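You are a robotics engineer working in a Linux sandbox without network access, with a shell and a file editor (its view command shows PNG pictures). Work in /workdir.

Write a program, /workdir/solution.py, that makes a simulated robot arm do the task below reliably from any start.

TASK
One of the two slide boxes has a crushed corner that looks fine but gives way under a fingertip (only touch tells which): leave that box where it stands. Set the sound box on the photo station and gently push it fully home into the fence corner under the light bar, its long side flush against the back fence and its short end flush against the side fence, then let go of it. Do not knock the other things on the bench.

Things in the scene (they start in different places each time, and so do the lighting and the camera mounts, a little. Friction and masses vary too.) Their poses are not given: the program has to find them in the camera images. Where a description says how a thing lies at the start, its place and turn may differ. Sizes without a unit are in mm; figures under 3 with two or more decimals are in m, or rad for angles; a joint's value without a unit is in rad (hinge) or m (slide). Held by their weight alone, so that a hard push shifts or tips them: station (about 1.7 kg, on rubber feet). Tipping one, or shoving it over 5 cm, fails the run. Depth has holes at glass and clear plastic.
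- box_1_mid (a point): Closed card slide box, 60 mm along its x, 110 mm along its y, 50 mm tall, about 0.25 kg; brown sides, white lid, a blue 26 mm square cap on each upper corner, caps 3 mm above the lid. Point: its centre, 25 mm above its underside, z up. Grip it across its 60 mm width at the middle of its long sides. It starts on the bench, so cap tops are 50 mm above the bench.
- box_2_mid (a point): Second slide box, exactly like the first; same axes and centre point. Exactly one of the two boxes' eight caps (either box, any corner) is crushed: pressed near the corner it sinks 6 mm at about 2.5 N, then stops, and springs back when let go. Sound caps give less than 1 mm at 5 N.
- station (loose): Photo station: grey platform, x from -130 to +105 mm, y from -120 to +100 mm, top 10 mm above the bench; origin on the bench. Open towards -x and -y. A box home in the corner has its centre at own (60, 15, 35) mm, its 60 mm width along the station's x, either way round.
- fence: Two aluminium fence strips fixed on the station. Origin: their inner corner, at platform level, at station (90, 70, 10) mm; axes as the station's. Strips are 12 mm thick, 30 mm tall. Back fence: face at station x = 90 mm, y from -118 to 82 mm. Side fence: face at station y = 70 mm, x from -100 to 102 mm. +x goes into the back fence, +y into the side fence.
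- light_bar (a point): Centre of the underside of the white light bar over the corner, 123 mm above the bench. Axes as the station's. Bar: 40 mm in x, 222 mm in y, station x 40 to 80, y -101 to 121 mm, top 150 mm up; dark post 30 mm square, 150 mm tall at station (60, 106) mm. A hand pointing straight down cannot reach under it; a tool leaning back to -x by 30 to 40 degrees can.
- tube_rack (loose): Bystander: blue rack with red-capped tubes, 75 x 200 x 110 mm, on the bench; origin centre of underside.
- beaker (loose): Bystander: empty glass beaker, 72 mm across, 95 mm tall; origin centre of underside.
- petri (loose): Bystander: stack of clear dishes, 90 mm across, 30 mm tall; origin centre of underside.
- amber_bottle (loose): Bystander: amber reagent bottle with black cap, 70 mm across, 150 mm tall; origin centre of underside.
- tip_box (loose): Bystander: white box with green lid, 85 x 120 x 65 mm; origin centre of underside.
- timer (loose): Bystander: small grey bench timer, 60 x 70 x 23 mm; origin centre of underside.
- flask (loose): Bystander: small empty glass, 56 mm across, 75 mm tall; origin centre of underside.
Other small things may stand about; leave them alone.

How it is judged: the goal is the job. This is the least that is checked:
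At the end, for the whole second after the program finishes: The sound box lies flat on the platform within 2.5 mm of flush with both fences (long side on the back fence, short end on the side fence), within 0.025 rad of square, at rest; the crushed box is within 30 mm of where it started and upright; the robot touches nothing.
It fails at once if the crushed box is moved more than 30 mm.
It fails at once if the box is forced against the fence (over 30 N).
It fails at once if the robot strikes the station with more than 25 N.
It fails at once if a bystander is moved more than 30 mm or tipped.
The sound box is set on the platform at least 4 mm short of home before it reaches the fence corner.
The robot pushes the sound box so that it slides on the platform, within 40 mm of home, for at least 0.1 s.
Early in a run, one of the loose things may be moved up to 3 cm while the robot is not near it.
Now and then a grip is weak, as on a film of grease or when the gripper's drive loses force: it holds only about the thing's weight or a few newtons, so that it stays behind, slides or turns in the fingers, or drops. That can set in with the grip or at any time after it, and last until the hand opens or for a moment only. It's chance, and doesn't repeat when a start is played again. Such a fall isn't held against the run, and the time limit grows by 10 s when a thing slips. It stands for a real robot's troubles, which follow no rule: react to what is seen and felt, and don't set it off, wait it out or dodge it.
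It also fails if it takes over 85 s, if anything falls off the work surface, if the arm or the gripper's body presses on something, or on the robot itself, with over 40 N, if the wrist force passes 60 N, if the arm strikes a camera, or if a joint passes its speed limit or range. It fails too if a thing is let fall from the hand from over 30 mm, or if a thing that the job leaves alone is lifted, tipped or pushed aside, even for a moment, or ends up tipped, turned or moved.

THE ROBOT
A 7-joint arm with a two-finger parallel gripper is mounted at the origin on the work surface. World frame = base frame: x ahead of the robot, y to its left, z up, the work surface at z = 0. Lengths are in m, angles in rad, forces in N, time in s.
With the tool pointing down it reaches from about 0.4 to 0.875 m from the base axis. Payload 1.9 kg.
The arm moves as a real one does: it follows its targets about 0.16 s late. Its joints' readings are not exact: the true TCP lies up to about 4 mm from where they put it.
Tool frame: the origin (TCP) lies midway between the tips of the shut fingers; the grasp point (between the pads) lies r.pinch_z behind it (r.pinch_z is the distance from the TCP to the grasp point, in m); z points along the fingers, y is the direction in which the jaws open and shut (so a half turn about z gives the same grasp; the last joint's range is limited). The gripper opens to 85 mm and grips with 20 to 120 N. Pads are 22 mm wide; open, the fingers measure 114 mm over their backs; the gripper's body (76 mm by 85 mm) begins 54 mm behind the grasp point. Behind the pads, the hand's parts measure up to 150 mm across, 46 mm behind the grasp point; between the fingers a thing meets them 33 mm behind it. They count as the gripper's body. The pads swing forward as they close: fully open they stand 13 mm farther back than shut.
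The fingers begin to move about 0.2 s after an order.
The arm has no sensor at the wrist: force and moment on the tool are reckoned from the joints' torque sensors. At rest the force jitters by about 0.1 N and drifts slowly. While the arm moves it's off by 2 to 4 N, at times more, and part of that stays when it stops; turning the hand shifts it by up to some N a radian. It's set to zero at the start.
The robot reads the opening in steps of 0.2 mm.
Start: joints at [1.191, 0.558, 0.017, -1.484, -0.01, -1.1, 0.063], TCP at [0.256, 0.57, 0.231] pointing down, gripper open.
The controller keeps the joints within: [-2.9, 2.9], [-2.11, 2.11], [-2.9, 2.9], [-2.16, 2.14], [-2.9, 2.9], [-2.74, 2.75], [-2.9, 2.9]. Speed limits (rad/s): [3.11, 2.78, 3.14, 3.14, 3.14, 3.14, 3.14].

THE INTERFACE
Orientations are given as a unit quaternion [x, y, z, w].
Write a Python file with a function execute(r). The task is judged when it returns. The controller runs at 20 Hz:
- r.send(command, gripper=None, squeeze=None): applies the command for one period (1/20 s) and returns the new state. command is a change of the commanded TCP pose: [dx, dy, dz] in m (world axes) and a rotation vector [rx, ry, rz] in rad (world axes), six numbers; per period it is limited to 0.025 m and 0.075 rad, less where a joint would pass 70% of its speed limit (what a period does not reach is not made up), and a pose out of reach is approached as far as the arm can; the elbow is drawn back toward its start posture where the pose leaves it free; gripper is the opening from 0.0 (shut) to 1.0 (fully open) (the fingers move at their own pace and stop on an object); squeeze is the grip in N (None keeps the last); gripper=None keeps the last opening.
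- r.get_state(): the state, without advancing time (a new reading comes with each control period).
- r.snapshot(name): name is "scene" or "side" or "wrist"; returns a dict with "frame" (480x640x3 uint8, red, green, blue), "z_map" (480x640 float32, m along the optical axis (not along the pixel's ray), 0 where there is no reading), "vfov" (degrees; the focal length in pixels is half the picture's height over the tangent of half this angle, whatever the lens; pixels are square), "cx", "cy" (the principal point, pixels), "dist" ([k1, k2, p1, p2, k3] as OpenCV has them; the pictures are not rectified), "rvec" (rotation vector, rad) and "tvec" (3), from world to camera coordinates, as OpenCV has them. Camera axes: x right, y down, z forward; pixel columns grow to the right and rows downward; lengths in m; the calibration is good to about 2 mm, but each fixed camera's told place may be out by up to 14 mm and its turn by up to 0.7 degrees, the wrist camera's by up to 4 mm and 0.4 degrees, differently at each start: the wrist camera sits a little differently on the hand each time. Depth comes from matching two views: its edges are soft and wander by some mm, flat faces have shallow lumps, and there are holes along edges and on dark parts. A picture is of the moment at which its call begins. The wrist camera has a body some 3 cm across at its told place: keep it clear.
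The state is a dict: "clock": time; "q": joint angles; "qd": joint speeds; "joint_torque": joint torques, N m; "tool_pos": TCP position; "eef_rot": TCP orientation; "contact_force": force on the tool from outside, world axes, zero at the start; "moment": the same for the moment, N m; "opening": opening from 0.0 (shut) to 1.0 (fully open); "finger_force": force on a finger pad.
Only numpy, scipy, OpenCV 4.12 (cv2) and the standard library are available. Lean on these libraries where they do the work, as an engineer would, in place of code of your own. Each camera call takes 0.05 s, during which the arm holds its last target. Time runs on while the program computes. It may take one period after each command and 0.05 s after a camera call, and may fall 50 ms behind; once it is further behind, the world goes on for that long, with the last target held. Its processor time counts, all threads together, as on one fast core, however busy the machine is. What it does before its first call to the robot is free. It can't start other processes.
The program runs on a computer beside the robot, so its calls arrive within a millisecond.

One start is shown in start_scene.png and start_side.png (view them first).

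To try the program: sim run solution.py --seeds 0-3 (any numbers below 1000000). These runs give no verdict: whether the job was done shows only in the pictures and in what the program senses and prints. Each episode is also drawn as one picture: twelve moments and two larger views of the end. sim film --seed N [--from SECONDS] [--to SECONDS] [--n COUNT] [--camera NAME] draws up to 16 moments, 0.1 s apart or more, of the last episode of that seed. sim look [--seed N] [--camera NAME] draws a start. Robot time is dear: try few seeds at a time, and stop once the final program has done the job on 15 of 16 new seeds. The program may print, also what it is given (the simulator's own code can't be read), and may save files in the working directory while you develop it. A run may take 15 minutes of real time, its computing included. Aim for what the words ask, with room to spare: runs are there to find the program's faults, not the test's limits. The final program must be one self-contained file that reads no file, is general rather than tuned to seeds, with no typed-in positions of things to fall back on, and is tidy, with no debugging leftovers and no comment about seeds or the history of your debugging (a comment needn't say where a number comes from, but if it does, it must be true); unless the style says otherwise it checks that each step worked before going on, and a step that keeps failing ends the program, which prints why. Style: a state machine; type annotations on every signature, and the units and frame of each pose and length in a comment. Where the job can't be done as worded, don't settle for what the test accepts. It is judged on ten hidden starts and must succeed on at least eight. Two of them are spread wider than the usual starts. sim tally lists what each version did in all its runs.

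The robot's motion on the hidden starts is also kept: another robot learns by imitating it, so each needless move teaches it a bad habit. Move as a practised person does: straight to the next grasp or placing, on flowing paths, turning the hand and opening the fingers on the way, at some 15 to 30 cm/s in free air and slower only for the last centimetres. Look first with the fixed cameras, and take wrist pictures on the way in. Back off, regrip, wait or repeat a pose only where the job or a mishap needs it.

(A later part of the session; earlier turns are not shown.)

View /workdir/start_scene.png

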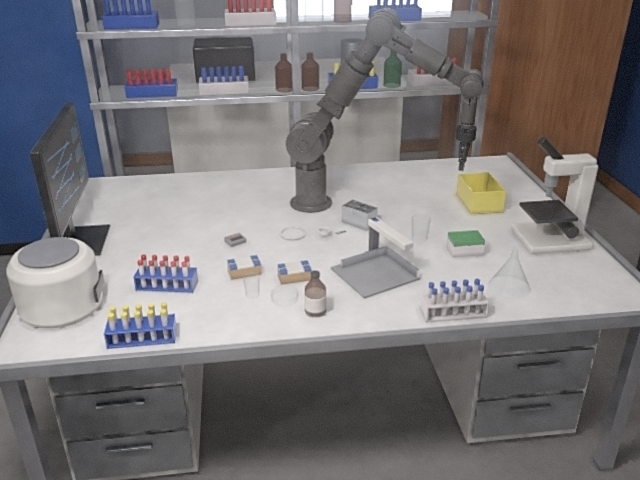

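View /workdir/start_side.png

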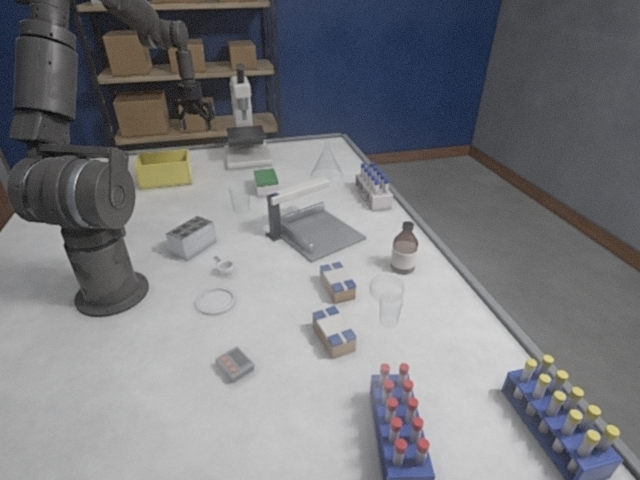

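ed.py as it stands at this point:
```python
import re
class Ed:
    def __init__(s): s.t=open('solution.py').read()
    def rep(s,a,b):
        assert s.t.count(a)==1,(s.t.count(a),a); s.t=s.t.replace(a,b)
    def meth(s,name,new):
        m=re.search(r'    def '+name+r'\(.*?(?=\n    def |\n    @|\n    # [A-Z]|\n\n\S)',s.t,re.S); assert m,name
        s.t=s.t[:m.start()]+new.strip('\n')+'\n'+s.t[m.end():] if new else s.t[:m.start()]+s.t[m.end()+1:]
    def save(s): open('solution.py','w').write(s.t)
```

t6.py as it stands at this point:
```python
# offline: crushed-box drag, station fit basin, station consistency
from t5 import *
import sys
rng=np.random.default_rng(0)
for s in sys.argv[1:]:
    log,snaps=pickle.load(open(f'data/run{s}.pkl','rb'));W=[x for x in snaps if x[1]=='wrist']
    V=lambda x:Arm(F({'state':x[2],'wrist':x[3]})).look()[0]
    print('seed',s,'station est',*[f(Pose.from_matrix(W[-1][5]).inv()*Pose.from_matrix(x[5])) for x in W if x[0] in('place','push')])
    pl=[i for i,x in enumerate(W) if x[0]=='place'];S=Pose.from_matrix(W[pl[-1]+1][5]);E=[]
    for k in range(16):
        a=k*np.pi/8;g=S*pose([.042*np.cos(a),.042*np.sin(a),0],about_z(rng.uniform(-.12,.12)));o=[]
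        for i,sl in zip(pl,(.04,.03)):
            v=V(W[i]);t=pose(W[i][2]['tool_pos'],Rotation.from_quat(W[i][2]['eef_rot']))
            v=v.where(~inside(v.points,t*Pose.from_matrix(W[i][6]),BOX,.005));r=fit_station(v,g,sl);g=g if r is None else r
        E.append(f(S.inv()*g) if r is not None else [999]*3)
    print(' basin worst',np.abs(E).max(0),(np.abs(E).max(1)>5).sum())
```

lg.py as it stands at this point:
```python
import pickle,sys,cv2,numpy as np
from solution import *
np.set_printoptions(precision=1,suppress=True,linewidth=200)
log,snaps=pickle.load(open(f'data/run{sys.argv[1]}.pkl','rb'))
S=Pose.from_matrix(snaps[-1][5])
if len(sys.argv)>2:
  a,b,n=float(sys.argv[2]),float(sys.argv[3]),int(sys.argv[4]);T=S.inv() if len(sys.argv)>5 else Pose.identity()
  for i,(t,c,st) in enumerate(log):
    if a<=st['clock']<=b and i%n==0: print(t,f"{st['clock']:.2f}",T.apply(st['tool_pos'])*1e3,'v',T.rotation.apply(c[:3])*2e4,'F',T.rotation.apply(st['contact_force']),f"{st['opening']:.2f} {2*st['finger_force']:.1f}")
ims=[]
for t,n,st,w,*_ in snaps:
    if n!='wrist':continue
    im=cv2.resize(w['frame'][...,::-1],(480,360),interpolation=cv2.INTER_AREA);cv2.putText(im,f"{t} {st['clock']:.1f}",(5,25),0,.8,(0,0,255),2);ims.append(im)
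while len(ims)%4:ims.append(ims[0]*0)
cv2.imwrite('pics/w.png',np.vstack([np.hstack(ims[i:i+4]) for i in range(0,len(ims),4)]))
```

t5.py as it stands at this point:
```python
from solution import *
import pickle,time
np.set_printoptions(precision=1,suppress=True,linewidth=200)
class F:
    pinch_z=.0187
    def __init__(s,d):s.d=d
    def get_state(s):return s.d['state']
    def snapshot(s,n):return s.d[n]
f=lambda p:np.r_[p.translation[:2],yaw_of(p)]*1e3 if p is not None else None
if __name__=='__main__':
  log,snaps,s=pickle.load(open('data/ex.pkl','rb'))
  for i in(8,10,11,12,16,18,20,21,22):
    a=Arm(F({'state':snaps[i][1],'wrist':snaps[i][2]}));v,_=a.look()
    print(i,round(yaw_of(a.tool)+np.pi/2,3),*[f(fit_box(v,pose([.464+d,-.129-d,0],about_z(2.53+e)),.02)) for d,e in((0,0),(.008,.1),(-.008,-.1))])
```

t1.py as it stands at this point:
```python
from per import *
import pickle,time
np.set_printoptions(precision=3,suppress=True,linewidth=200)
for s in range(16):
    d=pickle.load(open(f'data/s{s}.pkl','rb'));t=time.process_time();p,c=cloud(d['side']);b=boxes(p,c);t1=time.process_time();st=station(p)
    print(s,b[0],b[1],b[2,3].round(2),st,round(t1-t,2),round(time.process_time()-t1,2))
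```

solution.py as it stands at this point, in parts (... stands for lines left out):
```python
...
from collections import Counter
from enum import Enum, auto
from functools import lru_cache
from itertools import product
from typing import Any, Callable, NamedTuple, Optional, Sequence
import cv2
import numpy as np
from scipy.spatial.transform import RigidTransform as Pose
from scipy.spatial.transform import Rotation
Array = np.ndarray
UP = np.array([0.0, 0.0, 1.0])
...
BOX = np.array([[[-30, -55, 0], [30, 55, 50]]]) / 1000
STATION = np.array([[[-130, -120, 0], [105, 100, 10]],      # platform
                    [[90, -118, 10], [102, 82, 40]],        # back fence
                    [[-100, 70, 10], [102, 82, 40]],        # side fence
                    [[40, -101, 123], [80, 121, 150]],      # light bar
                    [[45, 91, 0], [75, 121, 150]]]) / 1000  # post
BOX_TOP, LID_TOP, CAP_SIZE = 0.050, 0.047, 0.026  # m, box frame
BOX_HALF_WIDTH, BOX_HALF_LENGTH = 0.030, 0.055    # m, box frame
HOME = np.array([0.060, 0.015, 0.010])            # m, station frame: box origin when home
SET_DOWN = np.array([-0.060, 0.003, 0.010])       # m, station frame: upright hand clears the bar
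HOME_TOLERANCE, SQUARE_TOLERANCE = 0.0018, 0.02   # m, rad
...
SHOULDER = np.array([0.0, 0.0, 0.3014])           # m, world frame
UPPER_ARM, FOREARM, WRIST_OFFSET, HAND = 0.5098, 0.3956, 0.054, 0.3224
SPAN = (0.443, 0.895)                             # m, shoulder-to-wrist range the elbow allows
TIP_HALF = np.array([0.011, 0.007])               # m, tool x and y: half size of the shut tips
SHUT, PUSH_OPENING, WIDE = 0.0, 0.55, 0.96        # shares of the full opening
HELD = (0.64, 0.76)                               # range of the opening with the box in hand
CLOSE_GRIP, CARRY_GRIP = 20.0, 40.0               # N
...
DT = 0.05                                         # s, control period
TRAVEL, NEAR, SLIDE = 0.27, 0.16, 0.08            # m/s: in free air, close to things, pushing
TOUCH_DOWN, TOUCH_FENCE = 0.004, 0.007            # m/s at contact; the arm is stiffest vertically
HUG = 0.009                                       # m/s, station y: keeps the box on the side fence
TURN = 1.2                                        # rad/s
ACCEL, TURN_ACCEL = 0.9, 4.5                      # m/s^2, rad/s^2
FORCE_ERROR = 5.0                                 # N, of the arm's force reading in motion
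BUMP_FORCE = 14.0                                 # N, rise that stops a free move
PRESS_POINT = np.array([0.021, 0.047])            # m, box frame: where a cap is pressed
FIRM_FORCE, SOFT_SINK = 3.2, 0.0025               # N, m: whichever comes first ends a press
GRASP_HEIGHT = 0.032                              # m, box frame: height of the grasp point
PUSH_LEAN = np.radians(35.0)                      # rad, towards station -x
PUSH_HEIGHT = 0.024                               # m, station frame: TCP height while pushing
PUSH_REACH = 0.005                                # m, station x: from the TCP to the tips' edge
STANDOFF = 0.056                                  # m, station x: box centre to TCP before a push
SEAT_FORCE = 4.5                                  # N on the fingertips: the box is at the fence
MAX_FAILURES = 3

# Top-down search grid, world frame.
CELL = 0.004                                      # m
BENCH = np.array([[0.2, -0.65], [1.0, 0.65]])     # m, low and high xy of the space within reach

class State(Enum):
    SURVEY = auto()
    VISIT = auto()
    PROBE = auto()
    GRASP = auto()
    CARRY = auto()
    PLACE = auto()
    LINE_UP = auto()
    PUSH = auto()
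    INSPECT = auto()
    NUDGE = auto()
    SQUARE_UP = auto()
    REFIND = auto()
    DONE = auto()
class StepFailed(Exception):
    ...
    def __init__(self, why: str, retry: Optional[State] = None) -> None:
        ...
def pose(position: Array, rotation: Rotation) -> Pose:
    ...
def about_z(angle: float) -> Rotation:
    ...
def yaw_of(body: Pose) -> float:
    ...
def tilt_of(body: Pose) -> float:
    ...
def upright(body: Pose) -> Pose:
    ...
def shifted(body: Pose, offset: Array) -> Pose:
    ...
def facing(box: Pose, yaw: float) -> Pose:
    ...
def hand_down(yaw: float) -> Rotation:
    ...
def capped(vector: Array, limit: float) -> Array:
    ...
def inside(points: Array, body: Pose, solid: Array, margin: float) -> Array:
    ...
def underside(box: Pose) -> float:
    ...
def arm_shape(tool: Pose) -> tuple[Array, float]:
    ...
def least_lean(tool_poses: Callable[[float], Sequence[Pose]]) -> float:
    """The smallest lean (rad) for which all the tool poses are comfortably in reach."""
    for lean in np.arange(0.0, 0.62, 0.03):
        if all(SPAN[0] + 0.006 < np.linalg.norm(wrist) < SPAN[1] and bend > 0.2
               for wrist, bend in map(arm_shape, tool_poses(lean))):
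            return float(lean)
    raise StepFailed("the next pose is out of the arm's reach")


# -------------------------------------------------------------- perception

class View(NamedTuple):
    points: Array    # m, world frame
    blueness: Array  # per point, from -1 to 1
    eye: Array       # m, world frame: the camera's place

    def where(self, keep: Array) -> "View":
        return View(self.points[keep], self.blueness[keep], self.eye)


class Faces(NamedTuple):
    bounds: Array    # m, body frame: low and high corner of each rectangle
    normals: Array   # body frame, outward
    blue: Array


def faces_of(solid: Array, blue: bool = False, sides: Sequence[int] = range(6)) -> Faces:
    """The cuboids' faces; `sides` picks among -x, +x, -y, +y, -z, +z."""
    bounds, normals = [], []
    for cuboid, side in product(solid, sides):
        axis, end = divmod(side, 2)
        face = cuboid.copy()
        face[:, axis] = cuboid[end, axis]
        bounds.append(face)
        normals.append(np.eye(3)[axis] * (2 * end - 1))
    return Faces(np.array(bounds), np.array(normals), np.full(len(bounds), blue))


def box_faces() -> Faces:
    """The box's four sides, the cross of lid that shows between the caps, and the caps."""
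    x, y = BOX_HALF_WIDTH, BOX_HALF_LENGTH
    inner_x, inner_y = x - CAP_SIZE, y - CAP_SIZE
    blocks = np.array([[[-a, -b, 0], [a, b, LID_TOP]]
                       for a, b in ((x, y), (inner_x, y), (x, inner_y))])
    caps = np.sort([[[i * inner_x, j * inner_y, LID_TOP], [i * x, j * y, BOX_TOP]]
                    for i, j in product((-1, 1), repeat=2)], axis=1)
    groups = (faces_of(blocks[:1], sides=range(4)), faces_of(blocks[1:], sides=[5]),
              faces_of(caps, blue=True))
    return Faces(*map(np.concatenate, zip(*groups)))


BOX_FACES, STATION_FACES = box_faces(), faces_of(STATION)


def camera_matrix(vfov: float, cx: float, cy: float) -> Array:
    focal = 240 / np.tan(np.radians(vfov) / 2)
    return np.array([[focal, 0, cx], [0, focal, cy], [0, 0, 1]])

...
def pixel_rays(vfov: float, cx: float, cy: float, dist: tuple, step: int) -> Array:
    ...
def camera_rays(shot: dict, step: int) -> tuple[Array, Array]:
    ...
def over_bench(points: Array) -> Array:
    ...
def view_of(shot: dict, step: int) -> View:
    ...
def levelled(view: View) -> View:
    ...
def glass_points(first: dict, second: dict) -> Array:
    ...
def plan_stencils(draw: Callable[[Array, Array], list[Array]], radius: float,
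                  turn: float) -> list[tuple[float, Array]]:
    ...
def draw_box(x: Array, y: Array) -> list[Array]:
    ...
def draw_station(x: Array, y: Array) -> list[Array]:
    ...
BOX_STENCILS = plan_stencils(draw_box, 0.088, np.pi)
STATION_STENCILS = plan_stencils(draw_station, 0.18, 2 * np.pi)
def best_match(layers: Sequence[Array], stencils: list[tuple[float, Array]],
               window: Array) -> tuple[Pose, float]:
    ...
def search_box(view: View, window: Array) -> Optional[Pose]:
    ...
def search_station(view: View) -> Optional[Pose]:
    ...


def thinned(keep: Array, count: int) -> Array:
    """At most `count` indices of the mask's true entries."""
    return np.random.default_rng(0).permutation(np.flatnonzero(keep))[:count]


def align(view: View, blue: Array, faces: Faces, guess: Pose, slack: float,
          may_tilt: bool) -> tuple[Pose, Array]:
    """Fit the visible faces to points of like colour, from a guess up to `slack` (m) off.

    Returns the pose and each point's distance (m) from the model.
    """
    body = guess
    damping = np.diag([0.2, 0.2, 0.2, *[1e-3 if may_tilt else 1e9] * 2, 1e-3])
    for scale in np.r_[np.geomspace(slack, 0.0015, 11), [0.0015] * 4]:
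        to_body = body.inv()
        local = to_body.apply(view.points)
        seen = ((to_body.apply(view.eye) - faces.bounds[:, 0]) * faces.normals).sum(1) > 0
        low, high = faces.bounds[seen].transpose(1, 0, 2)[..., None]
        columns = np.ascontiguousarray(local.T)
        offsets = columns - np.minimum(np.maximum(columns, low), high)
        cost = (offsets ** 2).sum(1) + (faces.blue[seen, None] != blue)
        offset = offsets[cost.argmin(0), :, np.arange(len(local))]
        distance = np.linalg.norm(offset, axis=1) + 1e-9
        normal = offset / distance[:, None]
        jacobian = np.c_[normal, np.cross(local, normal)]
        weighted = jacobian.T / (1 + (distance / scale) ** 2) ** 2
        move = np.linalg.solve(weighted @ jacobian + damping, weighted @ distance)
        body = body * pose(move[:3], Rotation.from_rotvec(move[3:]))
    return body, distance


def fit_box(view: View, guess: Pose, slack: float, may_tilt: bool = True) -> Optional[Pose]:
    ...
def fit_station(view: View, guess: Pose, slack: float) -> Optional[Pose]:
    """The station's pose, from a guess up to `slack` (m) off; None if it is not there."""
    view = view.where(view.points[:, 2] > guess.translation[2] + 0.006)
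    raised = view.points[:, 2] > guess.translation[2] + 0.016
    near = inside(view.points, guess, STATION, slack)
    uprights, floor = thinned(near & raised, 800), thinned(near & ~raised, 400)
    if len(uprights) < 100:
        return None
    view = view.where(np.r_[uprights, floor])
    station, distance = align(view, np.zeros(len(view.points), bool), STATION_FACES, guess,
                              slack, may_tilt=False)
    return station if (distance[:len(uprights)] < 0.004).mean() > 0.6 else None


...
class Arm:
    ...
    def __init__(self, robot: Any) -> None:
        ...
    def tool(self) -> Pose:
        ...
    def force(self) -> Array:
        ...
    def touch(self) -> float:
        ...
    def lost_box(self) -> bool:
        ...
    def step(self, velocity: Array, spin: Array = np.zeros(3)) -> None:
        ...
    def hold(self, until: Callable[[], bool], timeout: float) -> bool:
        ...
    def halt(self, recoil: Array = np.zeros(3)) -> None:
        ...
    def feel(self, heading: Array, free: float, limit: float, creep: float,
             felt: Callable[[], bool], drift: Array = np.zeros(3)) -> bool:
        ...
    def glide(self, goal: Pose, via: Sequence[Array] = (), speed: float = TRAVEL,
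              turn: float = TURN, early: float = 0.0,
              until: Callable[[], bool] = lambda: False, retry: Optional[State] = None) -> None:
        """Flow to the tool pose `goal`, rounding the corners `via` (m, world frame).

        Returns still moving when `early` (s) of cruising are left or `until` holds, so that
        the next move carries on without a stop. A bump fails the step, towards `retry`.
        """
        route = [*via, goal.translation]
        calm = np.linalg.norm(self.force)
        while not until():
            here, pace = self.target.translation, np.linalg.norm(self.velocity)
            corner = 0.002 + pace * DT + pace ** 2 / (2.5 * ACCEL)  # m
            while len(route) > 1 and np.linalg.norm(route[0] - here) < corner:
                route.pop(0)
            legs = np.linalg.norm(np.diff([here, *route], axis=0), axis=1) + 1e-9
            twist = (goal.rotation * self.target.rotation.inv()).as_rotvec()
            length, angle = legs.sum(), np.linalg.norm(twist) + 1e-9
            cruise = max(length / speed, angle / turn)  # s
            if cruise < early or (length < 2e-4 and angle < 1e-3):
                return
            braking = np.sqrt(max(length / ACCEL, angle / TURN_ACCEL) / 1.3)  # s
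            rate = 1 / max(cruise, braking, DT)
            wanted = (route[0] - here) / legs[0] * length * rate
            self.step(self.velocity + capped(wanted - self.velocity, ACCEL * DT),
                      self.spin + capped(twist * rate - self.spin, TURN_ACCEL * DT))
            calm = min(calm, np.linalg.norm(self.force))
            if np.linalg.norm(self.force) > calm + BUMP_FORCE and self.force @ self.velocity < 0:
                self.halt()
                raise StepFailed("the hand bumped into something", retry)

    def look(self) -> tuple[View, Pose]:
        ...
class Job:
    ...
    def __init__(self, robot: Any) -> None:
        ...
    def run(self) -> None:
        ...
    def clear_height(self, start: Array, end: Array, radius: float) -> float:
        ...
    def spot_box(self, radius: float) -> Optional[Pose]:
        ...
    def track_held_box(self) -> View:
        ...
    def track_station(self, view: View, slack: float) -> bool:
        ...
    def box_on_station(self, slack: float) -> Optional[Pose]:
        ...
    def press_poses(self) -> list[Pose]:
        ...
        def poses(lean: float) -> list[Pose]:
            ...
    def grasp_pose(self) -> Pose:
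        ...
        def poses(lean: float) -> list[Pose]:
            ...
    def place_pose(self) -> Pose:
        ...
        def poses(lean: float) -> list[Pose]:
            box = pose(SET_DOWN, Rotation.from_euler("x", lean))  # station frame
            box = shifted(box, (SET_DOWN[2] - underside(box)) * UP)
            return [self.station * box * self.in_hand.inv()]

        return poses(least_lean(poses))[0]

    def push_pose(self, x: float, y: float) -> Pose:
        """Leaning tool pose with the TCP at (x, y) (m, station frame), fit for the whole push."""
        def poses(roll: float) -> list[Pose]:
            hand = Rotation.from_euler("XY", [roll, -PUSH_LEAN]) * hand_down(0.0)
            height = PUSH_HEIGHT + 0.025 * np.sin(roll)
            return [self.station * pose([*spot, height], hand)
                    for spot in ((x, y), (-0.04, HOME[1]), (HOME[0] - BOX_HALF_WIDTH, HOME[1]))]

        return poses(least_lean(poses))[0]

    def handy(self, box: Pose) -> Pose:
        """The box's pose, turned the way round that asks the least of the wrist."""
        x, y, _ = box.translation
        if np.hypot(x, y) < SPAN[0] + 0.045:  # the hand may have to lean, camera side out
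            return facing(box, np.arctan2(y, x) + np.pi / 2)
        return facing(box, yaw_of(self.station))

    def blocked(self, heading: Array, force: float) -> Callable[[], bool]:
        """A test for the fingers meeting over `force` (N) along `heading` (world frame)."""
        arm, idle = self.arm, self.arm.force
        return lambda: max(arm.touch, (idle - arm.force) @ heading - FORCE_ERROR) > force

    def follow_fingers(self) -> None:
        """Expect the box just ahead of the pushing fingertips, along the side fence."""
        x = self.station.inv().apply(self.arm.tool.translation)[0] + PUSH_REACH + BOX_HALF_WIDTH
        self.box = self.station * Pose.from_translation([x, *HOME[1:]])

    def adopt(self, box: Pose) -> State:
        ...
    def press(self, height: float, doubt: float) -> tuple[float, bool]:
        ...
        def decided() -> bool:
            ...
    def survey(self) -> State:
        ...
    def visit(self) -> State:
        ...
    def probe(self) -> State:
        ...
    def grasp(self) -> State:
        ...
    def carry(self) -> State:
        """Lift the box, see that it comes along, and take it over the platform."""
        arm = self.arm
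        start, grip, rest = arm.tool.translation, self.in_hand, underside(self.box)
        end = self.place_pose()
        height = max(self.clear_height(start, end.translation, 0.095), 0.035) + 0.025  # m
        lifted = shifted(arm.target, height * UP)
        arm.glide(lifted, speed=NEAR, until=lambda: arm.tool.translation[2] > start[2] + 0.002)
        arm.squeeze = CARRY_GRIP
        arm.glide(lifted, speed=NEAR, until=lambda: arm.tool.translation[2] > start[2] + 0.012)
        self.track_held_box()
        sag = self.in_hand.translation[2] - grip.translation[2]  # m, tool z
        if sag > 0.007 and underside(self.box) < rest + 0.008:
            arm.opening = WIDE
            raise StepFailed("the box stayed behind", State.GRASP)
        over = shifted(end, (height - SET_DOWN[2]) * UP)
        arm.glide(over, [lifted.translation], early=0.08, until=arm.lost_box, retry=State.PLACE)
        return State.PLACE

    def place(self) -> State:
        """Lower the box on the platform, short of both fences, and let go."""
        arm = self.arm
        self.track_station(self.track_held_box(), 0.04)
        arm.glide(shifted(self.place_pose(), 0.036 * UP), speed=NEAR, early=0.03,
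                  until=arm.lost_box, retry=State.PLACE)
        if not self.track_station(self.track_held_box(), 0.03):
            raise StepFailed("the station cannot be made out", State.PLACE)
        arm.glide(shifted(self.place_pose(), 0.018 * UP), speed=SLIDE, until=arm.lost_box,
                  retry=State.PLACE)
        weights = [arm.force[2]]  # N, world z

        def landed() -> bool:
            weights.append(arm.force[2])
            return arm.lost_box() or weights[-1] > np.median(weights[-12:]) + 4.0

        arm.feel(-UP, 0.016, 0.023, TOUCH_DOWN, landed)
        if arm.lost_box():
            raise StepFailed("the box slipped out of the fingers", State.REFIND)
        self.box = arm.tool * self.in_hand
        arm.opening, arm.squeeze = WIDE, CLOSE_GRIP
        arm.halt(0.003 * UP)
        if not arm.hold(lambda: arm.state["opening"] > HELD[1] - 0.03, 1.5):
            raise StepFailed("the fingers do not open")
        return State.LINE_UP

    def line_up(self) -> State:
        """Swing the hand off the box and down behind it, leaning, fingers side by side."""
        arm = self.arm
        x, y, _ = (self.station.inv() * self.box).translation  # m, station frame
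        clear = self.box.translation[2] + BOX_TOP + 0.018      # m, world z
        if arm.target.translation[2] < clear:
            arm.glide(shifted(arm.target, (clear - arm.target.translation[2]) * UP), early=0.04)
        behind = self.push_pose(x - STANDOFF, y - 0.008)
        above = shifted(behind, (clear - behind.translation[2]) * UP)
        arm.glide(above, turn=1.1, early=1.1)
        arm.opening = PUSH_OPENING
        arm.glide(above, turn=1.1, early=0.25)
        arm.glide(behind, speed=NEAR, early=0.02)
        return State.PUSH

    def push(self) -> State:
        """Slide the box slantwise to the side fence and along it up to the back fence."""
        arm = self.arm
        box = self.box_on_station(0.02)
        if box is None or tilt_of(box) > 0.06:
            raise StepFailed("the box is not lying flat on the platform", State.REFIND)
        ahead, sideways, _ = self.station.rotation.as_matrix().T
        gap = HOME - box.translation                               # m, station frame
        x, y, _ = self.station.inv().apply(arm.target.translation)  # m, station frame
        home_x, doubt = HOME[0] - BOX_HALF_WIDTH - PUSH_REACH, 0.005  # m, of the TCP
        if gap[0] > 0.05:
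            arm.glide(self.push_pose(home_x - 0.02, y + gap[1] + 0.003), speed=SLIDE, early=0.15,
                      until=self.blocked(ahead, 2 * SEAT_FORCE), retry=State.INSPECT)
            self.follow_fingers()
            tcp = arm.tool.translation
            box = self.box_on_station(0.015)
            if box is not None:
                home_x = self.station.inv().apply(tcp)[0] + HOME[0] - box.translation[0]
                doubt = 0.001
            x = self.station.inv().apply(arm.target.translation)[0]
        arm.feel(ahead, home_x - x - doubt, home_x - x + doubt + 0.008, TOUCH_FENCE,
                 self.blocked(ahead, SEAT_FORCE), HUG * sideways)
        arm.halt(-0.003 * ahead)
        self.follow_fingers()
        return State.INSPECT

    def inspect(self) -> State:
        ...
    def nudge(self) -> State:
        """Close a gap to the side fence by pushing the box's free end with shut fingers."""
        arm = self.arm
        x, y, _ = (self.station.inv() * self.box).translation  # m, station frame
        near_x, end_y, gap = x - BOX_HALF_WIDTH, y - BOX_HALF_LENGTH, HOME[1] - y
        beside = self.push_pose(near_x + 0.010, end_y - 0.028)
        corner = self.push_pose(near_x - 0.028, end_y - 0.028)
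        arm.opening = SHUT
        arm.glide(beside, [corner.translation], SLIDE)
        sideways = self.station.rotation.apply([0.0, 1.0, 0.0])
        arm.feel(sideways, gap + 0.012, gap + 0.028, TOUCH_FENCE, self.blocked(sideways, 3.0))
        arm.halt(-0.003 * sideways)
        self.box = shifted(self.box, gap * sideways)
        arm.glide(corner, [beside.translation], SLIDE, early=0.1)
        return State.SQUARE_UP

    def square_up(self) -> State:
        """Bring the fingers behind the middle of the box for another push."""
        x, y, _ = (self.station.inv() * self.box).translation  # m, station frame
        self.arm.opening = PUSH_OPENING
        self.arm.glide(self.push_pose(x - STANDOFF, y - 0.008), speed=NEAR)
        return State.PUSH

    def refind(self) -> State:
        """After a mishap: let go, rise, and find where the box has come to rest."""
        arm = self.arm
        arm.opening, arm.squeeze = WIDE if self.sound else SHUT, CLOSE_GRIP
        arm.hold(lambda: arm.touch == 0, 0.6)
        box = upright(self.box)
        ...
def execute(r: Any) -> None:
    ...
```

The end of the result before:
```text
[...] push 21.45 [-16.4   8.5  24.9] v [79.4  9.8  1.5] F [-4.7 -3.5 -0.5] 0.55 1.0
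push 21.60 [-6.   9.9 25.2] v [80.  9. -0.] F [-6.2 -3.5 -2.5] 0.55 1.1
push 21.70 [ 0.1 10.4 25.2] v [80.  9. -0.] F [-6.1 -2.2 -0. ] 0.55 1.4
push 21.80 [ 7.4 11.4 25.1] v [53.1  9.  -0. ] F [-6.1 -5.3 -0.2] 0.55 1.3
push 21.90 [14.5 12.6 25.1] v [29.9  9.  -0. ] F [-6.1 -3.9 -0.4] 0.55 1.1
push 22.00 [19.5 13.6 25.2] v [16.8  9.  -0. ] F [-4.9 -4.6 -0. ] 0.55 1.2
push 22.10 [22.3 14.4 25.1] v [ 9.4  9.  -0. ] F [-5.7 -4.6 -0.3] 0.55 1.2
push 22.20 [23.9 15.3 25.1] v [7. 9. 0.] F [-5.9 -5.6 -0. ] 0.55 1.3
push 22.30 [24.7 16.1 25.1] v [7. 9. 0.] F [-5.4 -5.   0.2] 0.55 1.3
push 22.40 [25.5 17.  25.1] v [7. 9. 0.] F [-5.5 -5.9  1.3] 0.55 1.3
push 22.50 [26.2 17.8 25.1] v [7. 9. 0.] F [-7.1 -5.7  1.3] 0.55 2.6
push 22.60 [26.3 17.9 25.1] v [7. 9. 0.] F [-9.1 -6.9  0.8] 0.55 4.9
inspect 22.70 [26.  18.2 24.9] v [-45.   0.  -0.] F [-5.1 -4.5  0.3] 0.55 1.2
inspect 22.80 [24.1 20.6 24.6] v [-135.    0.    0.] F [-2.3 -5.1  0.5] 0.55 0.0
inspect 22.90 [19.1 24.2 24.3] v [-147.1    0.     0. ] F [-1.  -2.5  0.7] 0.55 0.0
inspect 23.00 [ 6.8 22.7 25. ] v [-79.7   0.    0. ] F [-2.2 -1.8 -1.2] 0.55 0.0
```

```bash
cd /workdir; python3 - <<'E'
from ed import Ed
e=Ed()
e.rep("    blue: Array\n","    marked: Array    # marked points fit only marked faces: blue caps, or the station's uprights\n")
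e.rep("def faces_of(solid: Array, blue: bool = False,","def faces_of(solid: Array, marked: bool = False,")
e.rep("np.full(len(bounds), blue))\n","np.full(len(bounds), marked))\n\n\ndef joined(*groups: Faces) -> Faces:\n    return Faces(*map(np.concatenate, zip(*groups)))\n")
e.rep('''    groups = (faces_of(blocks[:1], sides=range(4)), faces_of(blocks[1:], sides=[5]),
              faces_of(caps, blue=True))
    return Faces(*map(np.concatenate, zip(*groups)))
''','''    return joined(faces_of(blocks[:1], sides=range(4)), faces_of(blocks[1:], sides=[5]),
                  faces_of(caps, marked=True))
''')
e.rep("BOX_FACES, STATION_FACES = box_faces(), faces_of(STATION)","BOX_FACES = box_faces()\nSTATION_FACES = joined(faces_of(STATION[:1]), faces_of(STATION[1:], marked=True))")
e.rep("def align(view: View, blue: Array,","def align(view: View, marked: Array,")
e.rep("to points of like colour, from","to the view's points, from")
e.rep("(faces.blue[seen, None] != blue)","(faces.marked[seen, None] != marked)")
e.rep('''    view = view.where(np.r_[uprights, floor])
    station, distance = align(view, np.zeros(len(view.points), bool), STATION_FACES, guess,
                              slack, may_tilt=False)''','''    chosen = np.r_[uprights, floor]
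    station, distance = align(view.where(chosen), raised[chosen], STATION_FACES, guess, slack,
                              may_tilt=False)''')
e.rep("arm.glide(over, [lifted.translation], early=0.08,","arm.glide(over, [lifted.translation], early=0.15,")
e.rep("self.track_station(self.track_held_box(), 0.04)","self.track_station(self.track_held_box(), 0.05)")
e.rep("self.track_station(self.track_held_box(), 0.03)","self.track_station(self.track_held_box(), 0.04)")
e.rep("arm.halt(0.003 * UP)","arm.halt(0.007 * UP)")
a=e.t.index("PUSH_LEAN =");b=e.t.index("SEAT_FORCE = ")
e.t=e.t[:a]+'''PUSH_LEAN = ((-0.105, 0.005), (0.21, 0.58))       # at these station x (m), these leans (rad) to -x
PUSH_EDGE = np.array([0.011, 0.0, -0.003])        # m, tool frame: between the tips' pushing edges
PUSH_HEIGHT = 0.033                               # m, station z of the pushing edges
STANDOFF = np.array([-0.046, -0.008])             # m, station xy: box to those edges before a push
'''+e.t[b:]
e.meth('push_pose','''
    def push_pose(self, x: float, y: float) -> Pose:
        """Tool pose with the pushing edges at (x, y) (m, station frame).

        The hand leans back only as it nears the light bar, so that it stays over the platform.
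        """
        def rolled(roll: float, edge_x: float, edge_y: float) -> Pose:
            lean = np.interp(edge_x, *PUSH_LEAN)
            hand = Rotation.from_euler("XY", [roll, -lean]) * hand_down(0.0)
            edge = pose([edge_x, edge_y, PUSH_HEIGHT + 0.02 * np.sin(roll)], hand)
            return self.station * edge * Pose.from_translation(-PUSH_EDGE)

        stages = (*PUSH_LEAN[0], HOME[0] - BOX_HALF_WIDTH)  # m, station x
        return rolled(least_lean(lambda roll: [rolled(roll, at, HOME[1]) for at in stages]), x, y)

    def edge(self, tool: Pose) -> Array:
        """Where a tool pose puts the pushing edges, m, station frame."""
        return (self.station.inv() * tool).apply(PUSH_EDGE)
''')
e.rep("x = self.station.inv().apply(self.arm.tool.translation)[0] + PUSH_REACH + BOX_HALF_WIDTH","x = self.edge(self.arm.tool)[0] + BOX_HALF_WIDTH")
e.meth('line_up','''
    def line_up(self) -> State:
        """Swing the hand off the box and down behind it, fingers side by side."""
        arm = self.arm
        behind = self.push_pose(*((self.station.inv() * self.box).translation[:2] + STANDOFF))
        clear = self.box.translation[2] + BOX_TOP + 0.016  # m, world z
        arm.glide(shifted(arm.target, (clear - arm.target.translation[2]) * UP), early=0.04)
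        above = shifted(behind, (clear - behind.translation[2]) * UP)
        arm.glide(above, early=0.9)
        arm.opening = PUSH_OPENING
        arm.glide(above, early=0.2)
        arm.glide(behind, speed=NEAR, early=0.02, retry=State.REFIND)
        return State.PUSH
''')
a=e.t.index("        gap = HOME - box.translation   ");b=e.t.index("        arm.halt(-0.003 * ahead)")
e.t=e.t[:a]+'''        gap = HOME - box.translation                     # m, station frame
        home_x, doubt = HOME[0] - BOX_HALF_WIDTH, 0.005  # m, station x of the edges at the end
        if gap[0] > 0.05:
            slant = self.push_pose(home_x - 0.012, self.edge(arm.target)[1] + gap[1] + 0.005)
            arm.glide(slant, speed=SLIDE, early=0.2, until=self.blocked(ahead, 2 * SEAT_FORCE),
                      retry=State.INSPECT)
            self.follow_fingers()
            tool, box = arm.tool, self.box_on_station(0.015)
            if box is not None:
                home_x, doubt = self.edge(tool)[0] + HOME[0] - box.translation[0], 0.0015
        left = home_x - self.edge(arm.target)[0]  # m
        arm.feel(ahead, left - doubt, left + doubt + 0.008, TOUCH_FENCE,
                 self.blocked(ahead, SEAT_FORCE), HUG * sideways)
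'''+e.t[b:]
e.rep("PUSH_LEAN = ((-0.105, 0.005), (0.21, 0.58)) ","PUSH_LEAN = ((-0.105, 0.015), (0.21, 0.65)) ")
e.meth('square_up','''
    def square_up(self) -> State:
        """Bring the fingers behind the middle of the box for another push."""
        spot = (self.station.inv() * self.box).translation[:2] + STANDOFF  # m, station frame
        self.arm.opening = PUSH_OPENING
        self.arm.glide(self.push_pose(*spot), speed=NEAR)
        return State.PUSH
''')
e.rep("near_x + 0.010, end_y","near_x + 0.019, end_y");e.rep("near_x - 0.028, end_y","near_x - 0.020, end_y")
e.rep('''              turn: float = TURN, early: float = 0.0,
              until: Callable[[], bool] = lambda: False, retry: Optional[State] = None) -> None:''','''              early: float = 0.0, until: Callable[[], bool] = lambda: False,
              retry: Optional[State] = None) -> None:''')
e.rep("angle / turn)","angle / TURN)")
e.save()
E
sed -i 's/(.04,.03)/(.05,.04)/' t6.py; python3 t6.py 2 3 13; python3 lg.py 13 1 13.5 5
cat > t7.py <<'E'
from t5 import *
for s in range(16):
    j=Job(F(pickle.load(open(f'data/s{s}.pkl','rb'))));j.survey();o=j.obstacles;r=[]
    for b in(j.box,j.other):
        d=np.linalg.norm(o[:,:2]-b.translation[:2],axis=1);r+=[np.sort(d[o[:,2]>h])[2]*1e3 for h in(.01,.06,.09)]
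    l=j.station.inv().apply(o[o[:,2]>.07]);k=np.linalg.norm(l[:,:2]-[-.14,0],axis=1).argsort()[2]
    print(s,np.array(r),round(np.linalg.norm(j.box.translation-j.other.translation)*1e3),l[k]*1e3)
E
python3 t7.py
```

```text
seed 2 station est [-27.6   9.7  12.3] [-4.8  3.   5.7] [2.3 3.9 0.6] [ 0.3 -0.8  0.1]
 basin worst [0.  0.1 0.5] 0
seed 3 station est [ 0.4 -0.8 -3.7] [ 1.7 -0.1 -2.1] [ 1.8  0.1 -0.2] [ 0.1 -0.3  0.6]
 basin worst [ 0.1 20.9  1. ] 4
seed 13 station est [20.4 13.8 21.4] [-0.4  1.6  1.4] [-0.3  2.1  3.3] [-0.  -0.9  0.1]
 basin worst [ 0.1 20.9  0.6] 5
visit 1.05 [256.3 569.8 231.3] v [  9.3 -43.8  -4.1] F [0.5 0.6 0.3] 1.00 0.0
visit 1.30 [259.2 558.5 231.9] v [  56.  -263.   -24.5] F [0.7 1.5 2. ] 0.86 0.0
visit 1.55 [270.4 504.3 227.1] v [  56.  -263.   -24.5] F [2.  3.5 1.7] 0.42 0.0
visit 1.80 [285.3 439.2 221.4] v [  56.  -263.   -24.5] F [2.4 4.4 0.4] 0.00 0.0
visit 2.05 [300.  373.3 215.2] v [  56.  -263.   -24.5] F [4.  2.5 0.6] 0.00 0.0
visit 2.30 [314.8 307.4 208.9] v [  56.  -263.   -24.5] F [4.2 3.5 1. ] 0.00 0.0
visit 2.55 [329.5 241.5 202.7] v [  56.  -263.   -24.5] F [6.7 6.5 1.2] 0.00 0.0
visit 2.80 [345.  176.1 199. ] v [  56.  -263.   -24.5] F [7.  3.9 2.5] 0.00 0.0
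visit 3.05 [360.8 109.9 192. ] v [  56.  -263.   -24.5] F [6.5 4.8 1.5] 0.00 0.0
visit 3.30 [366.5  44.9 176.9] v [  48.7 -228.7 -134.9] F [7.8 4.1 0.7] 0.00 0.0
visit 3.55 [379.2 -12.1 145.3] v [  41.  -192.5 -113.5] F [9.3 4.  0.5] 0.00 0.0
probe 3.85 [388.7 -65.6 116.2] v [ 44.1  -5.7 -95.9] F [ 8.2  1.3 -0.9] 0.00 0.0
probe 4.10 [402.2 -64.6  93.3] v [ 31.8 109.8 -54.3] F [ 7.9  0.5 -0.1] 0.00 0.0
probe 4.40 [412.3 -44.3  75.9] v [  0.   0. -45.] F [11.5  2.   0.3] 0.00 0.0
probe 4.65 [410.6 -37.   65.8] v [  0.    0.  -16.7] F [ 8.2  2.2 -0.5] 0.00 0.0
probe 4.90 [409.1 -40.1  60.5] v [ 0.  0. -4.] F [9.6 2.6 0. ] 0.00 0.0
probe 5.15 [407.9 -41.1  57.5] v [ 0.  0. -4.] F [9.8 2.2 0.7] 0.00 0.0
probe 5.40 [408.7 -41.1  57.8] v [ 0.  0. -4.] F [8.9 2.5 1. ] 0.00 0.0
probe 5.65 [408.9 -41.   57.2] v [ 0.  0. -4.] F [9.1 2.2 0.7] 0.00 0.0
probe 5.90 [408.9 -41.   56.3] v [ 0.  0. -4.] F [9.  3.1 1. ] 0.00 0.0
probe 6.15 [409.  -41.   55.3] v [ 0.  0. -4.] F [8.5 3.5 1.1] 0.00 0.0
probe 6.40 [409.  -41.1  54.3] v [ 0.  0. -4.] F [9.  3.7 2. ] 0.00 0.0
probe 6.65 [409.  -41.1  53.3] v [ 0.  0. -4.] F [9.3 3.4 1.3] 0.00 0.0
probe 6.90 [409.  -41.   52.3] v [ 0.  0. -4.] F [8.1 2.4 0.9] 0.00 0.0
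probe 7.15 [409.  -41.   51.3] v [ 0.  0. -4.] F [10.1  2.2  1.1] 0.00 0.0
probe 7.40 [409.  -41.   50.4] v [ 0.  0. -4.] F [10.1  2.1  3.6] -0.00 2.6
probe 7.65 [408.8 -41.3  56.8] v [ 19.7 -87.8   2.4] F [ 9.7  2.3 -0. ] 0.00 0.0
probe 7.90 [411.3 -61.7  64.1] v [  35.  -156.1    4.2] F [8.2 2.6 0.4] 0.00 0.0
probe 8.15 [ 421.1 -100.6   65.2] v [  30.4 -135.7    3.7] F [9.5 2.5 0.1] 0.00 0.0
probe 8.40 [ 428.  -130.    65.3] v [  0.    0.  -45.3] F [10.5  1.4  0.2] 0.00 0.0
probe 8.65 [ 430.  -132.2   59.2] v [  0.    0.  -16.7] F [9.6 0.5 0.3] 0.00 0.0
probe 8.90 [ 433.7 -133.3   54.5] v [ 0.  0. -4.] F [8.3 1.2 1.3] 0.00 0.0
probe 9.15 [ 430.4 -132.9   51.8] v [ 0.  0. -4.] F [9.7 1.9 0.5] 0.00 0.0
probe 9.40 [ 429.4 -132.8   50. ] v [ 0.  0. -4.] F [ 9.9  1.2 -0.5] 0.00 0.7
probe 9.65 [ 429.1 -132.7   48.9] v [ 0.  0. -4.] F [10.5  0.9  0.7] 0.00 0.9
probe 9.90 [ 429.3 -132.7   48.9] v [ 0.  0. -4.] F [10.1  1.1  1.3] -0.00 1.0
probe 10.15 [ 429.4 -132.7   48. ] v [ 0.  0. -4.] F [9.2 1.2 1.6] -0.00 1.2
visit 10.40 [ 429.5 -133.    57.7] v [ 0.  0. 90.] F [7.9 1.7 0.5] 0.00 0.0
visit 10.65 [ 434.1 -134.1   77.7] v [148.9 -34.9  40.1] F [ 9.9  1.5 -0.6] 0.24 0.0
visit 10.90 [ 461.  -140.1   90.2] v [187.5 -44.   15.3] F [ 8.7  4.3 -1.1] 0.68 0.0
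visit 11.15 [ 507.7 -151.1   96.4] v [187.5 -44.   15.3] F [5.2 4.  0.1] 0.96 0.0
visit 11.40 [ 554.6 -162.   100.2] v [187.5 -44.   15.3] F [4.4 4.6 0.2] 0.96 0.0
visit 11.65 [ 601.7 -172.9  104.2] v [187.5 -44.   15.3] F [ 3.   2.6 -1. ] 0.96 0.0
visit 11.90 [ 647.9 -183.4  107.9] v [112.3 -26.3   9.2] F [3.7 3.3 0.2] 0.96 0.0
grasp 12.20 [ 677.5 -190.6  104. ] v [ -24.7   11.7 -131.1] F [2.6 4.2 2. ] 0.96 0.0
grasp 12.50 [ 684.4 -193.7   72.9] v [  -1.6    1.2 -160. ] F [3.6 3.8 1.9] 0.96 0.0
grasp 12.75 [ 685.2 -192.1   34.6] v [ -0.7   0.5 -71.9] F [2.2 2.9 1.2] 0.96 0.0
grasp 13.00 [ 682.2 -190.2   14.9] v [0. 0. 0.] F [2.6 3.6 3.4] 0.90 0.0
carry 13.25 [ 680.2 -189.4   14.8] v [ 0.  0. 90.] F [ 6.8  0.9 14.2] 0.70 48.2
carry 13.50 [ 678.8 -188.9   34.7] v [  0.   0. 160.] F [ 4.3  3.1 -2.5] 0.69 105.5
0 [ 98.8 116.9 154.7 192.9 196.6 221.2] 176 [-311.9 -173.    80.1]
1 [213.4 264.3 312.9 106.4 109.7 189.1] 159 [-193.2  -56.2   79.7]
2 [224.1 242.6 263.3  84.4  91.6 122.5] 211 [-192.5 -164.4   80.5]
3 [158.  286.  352.3 129.5 144.2 157.2] 279 [-262.9 -135.9   95.6]
4 [235.2 263.2 268.4 145.7 145.7 151.1] 141 [-213.5  -34.6   80.4]
5 [120.4 167.9 219.8 104.6 118.8 126.3] 161 [ 54.9 145.2  80.2]
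6 [120.8 176.8 241.9  57.9  65.1 110.4] 156 [-325.9  -87.9   95.6]
7 [216.8 264.8 282.3  94.9 102.7 111.1] 254 [-76.8 203.6  71.7]
8 [170.3 208.7 231.9 165.9 178.3 191.3] 186 [-243.6  -49.7   80.3]
9 [112.5 228.8 278.8 150.7 153.3 171.3] 147 [-271.7  -73.7   80.4]
10 [192.1 273.3 278.8 123.6 135.6 140.1] 190 [-228.9 -120.    80.1]
11 [120.6 154.4 200.9  83.4  85.2 101. ] 165 [-201.3 -220.8   81.1]
12 [163.6 318.1 323.8 101.8 123.2 127.7] 238 [-320.9 -141.1   95. ]
13 [291.5 292.6 353.4 140.3 146.6 180.3] 292 [-244.8 -206.1   80.9]
14 [127.4 158.1 163.4 135.7 138.2 200.5] 245 [-328.4  -52.7   94.8]
15 [103.9 216.7 230.  138.2 142.  241.6] 201 [-202.1 -124.3   80.1]
```

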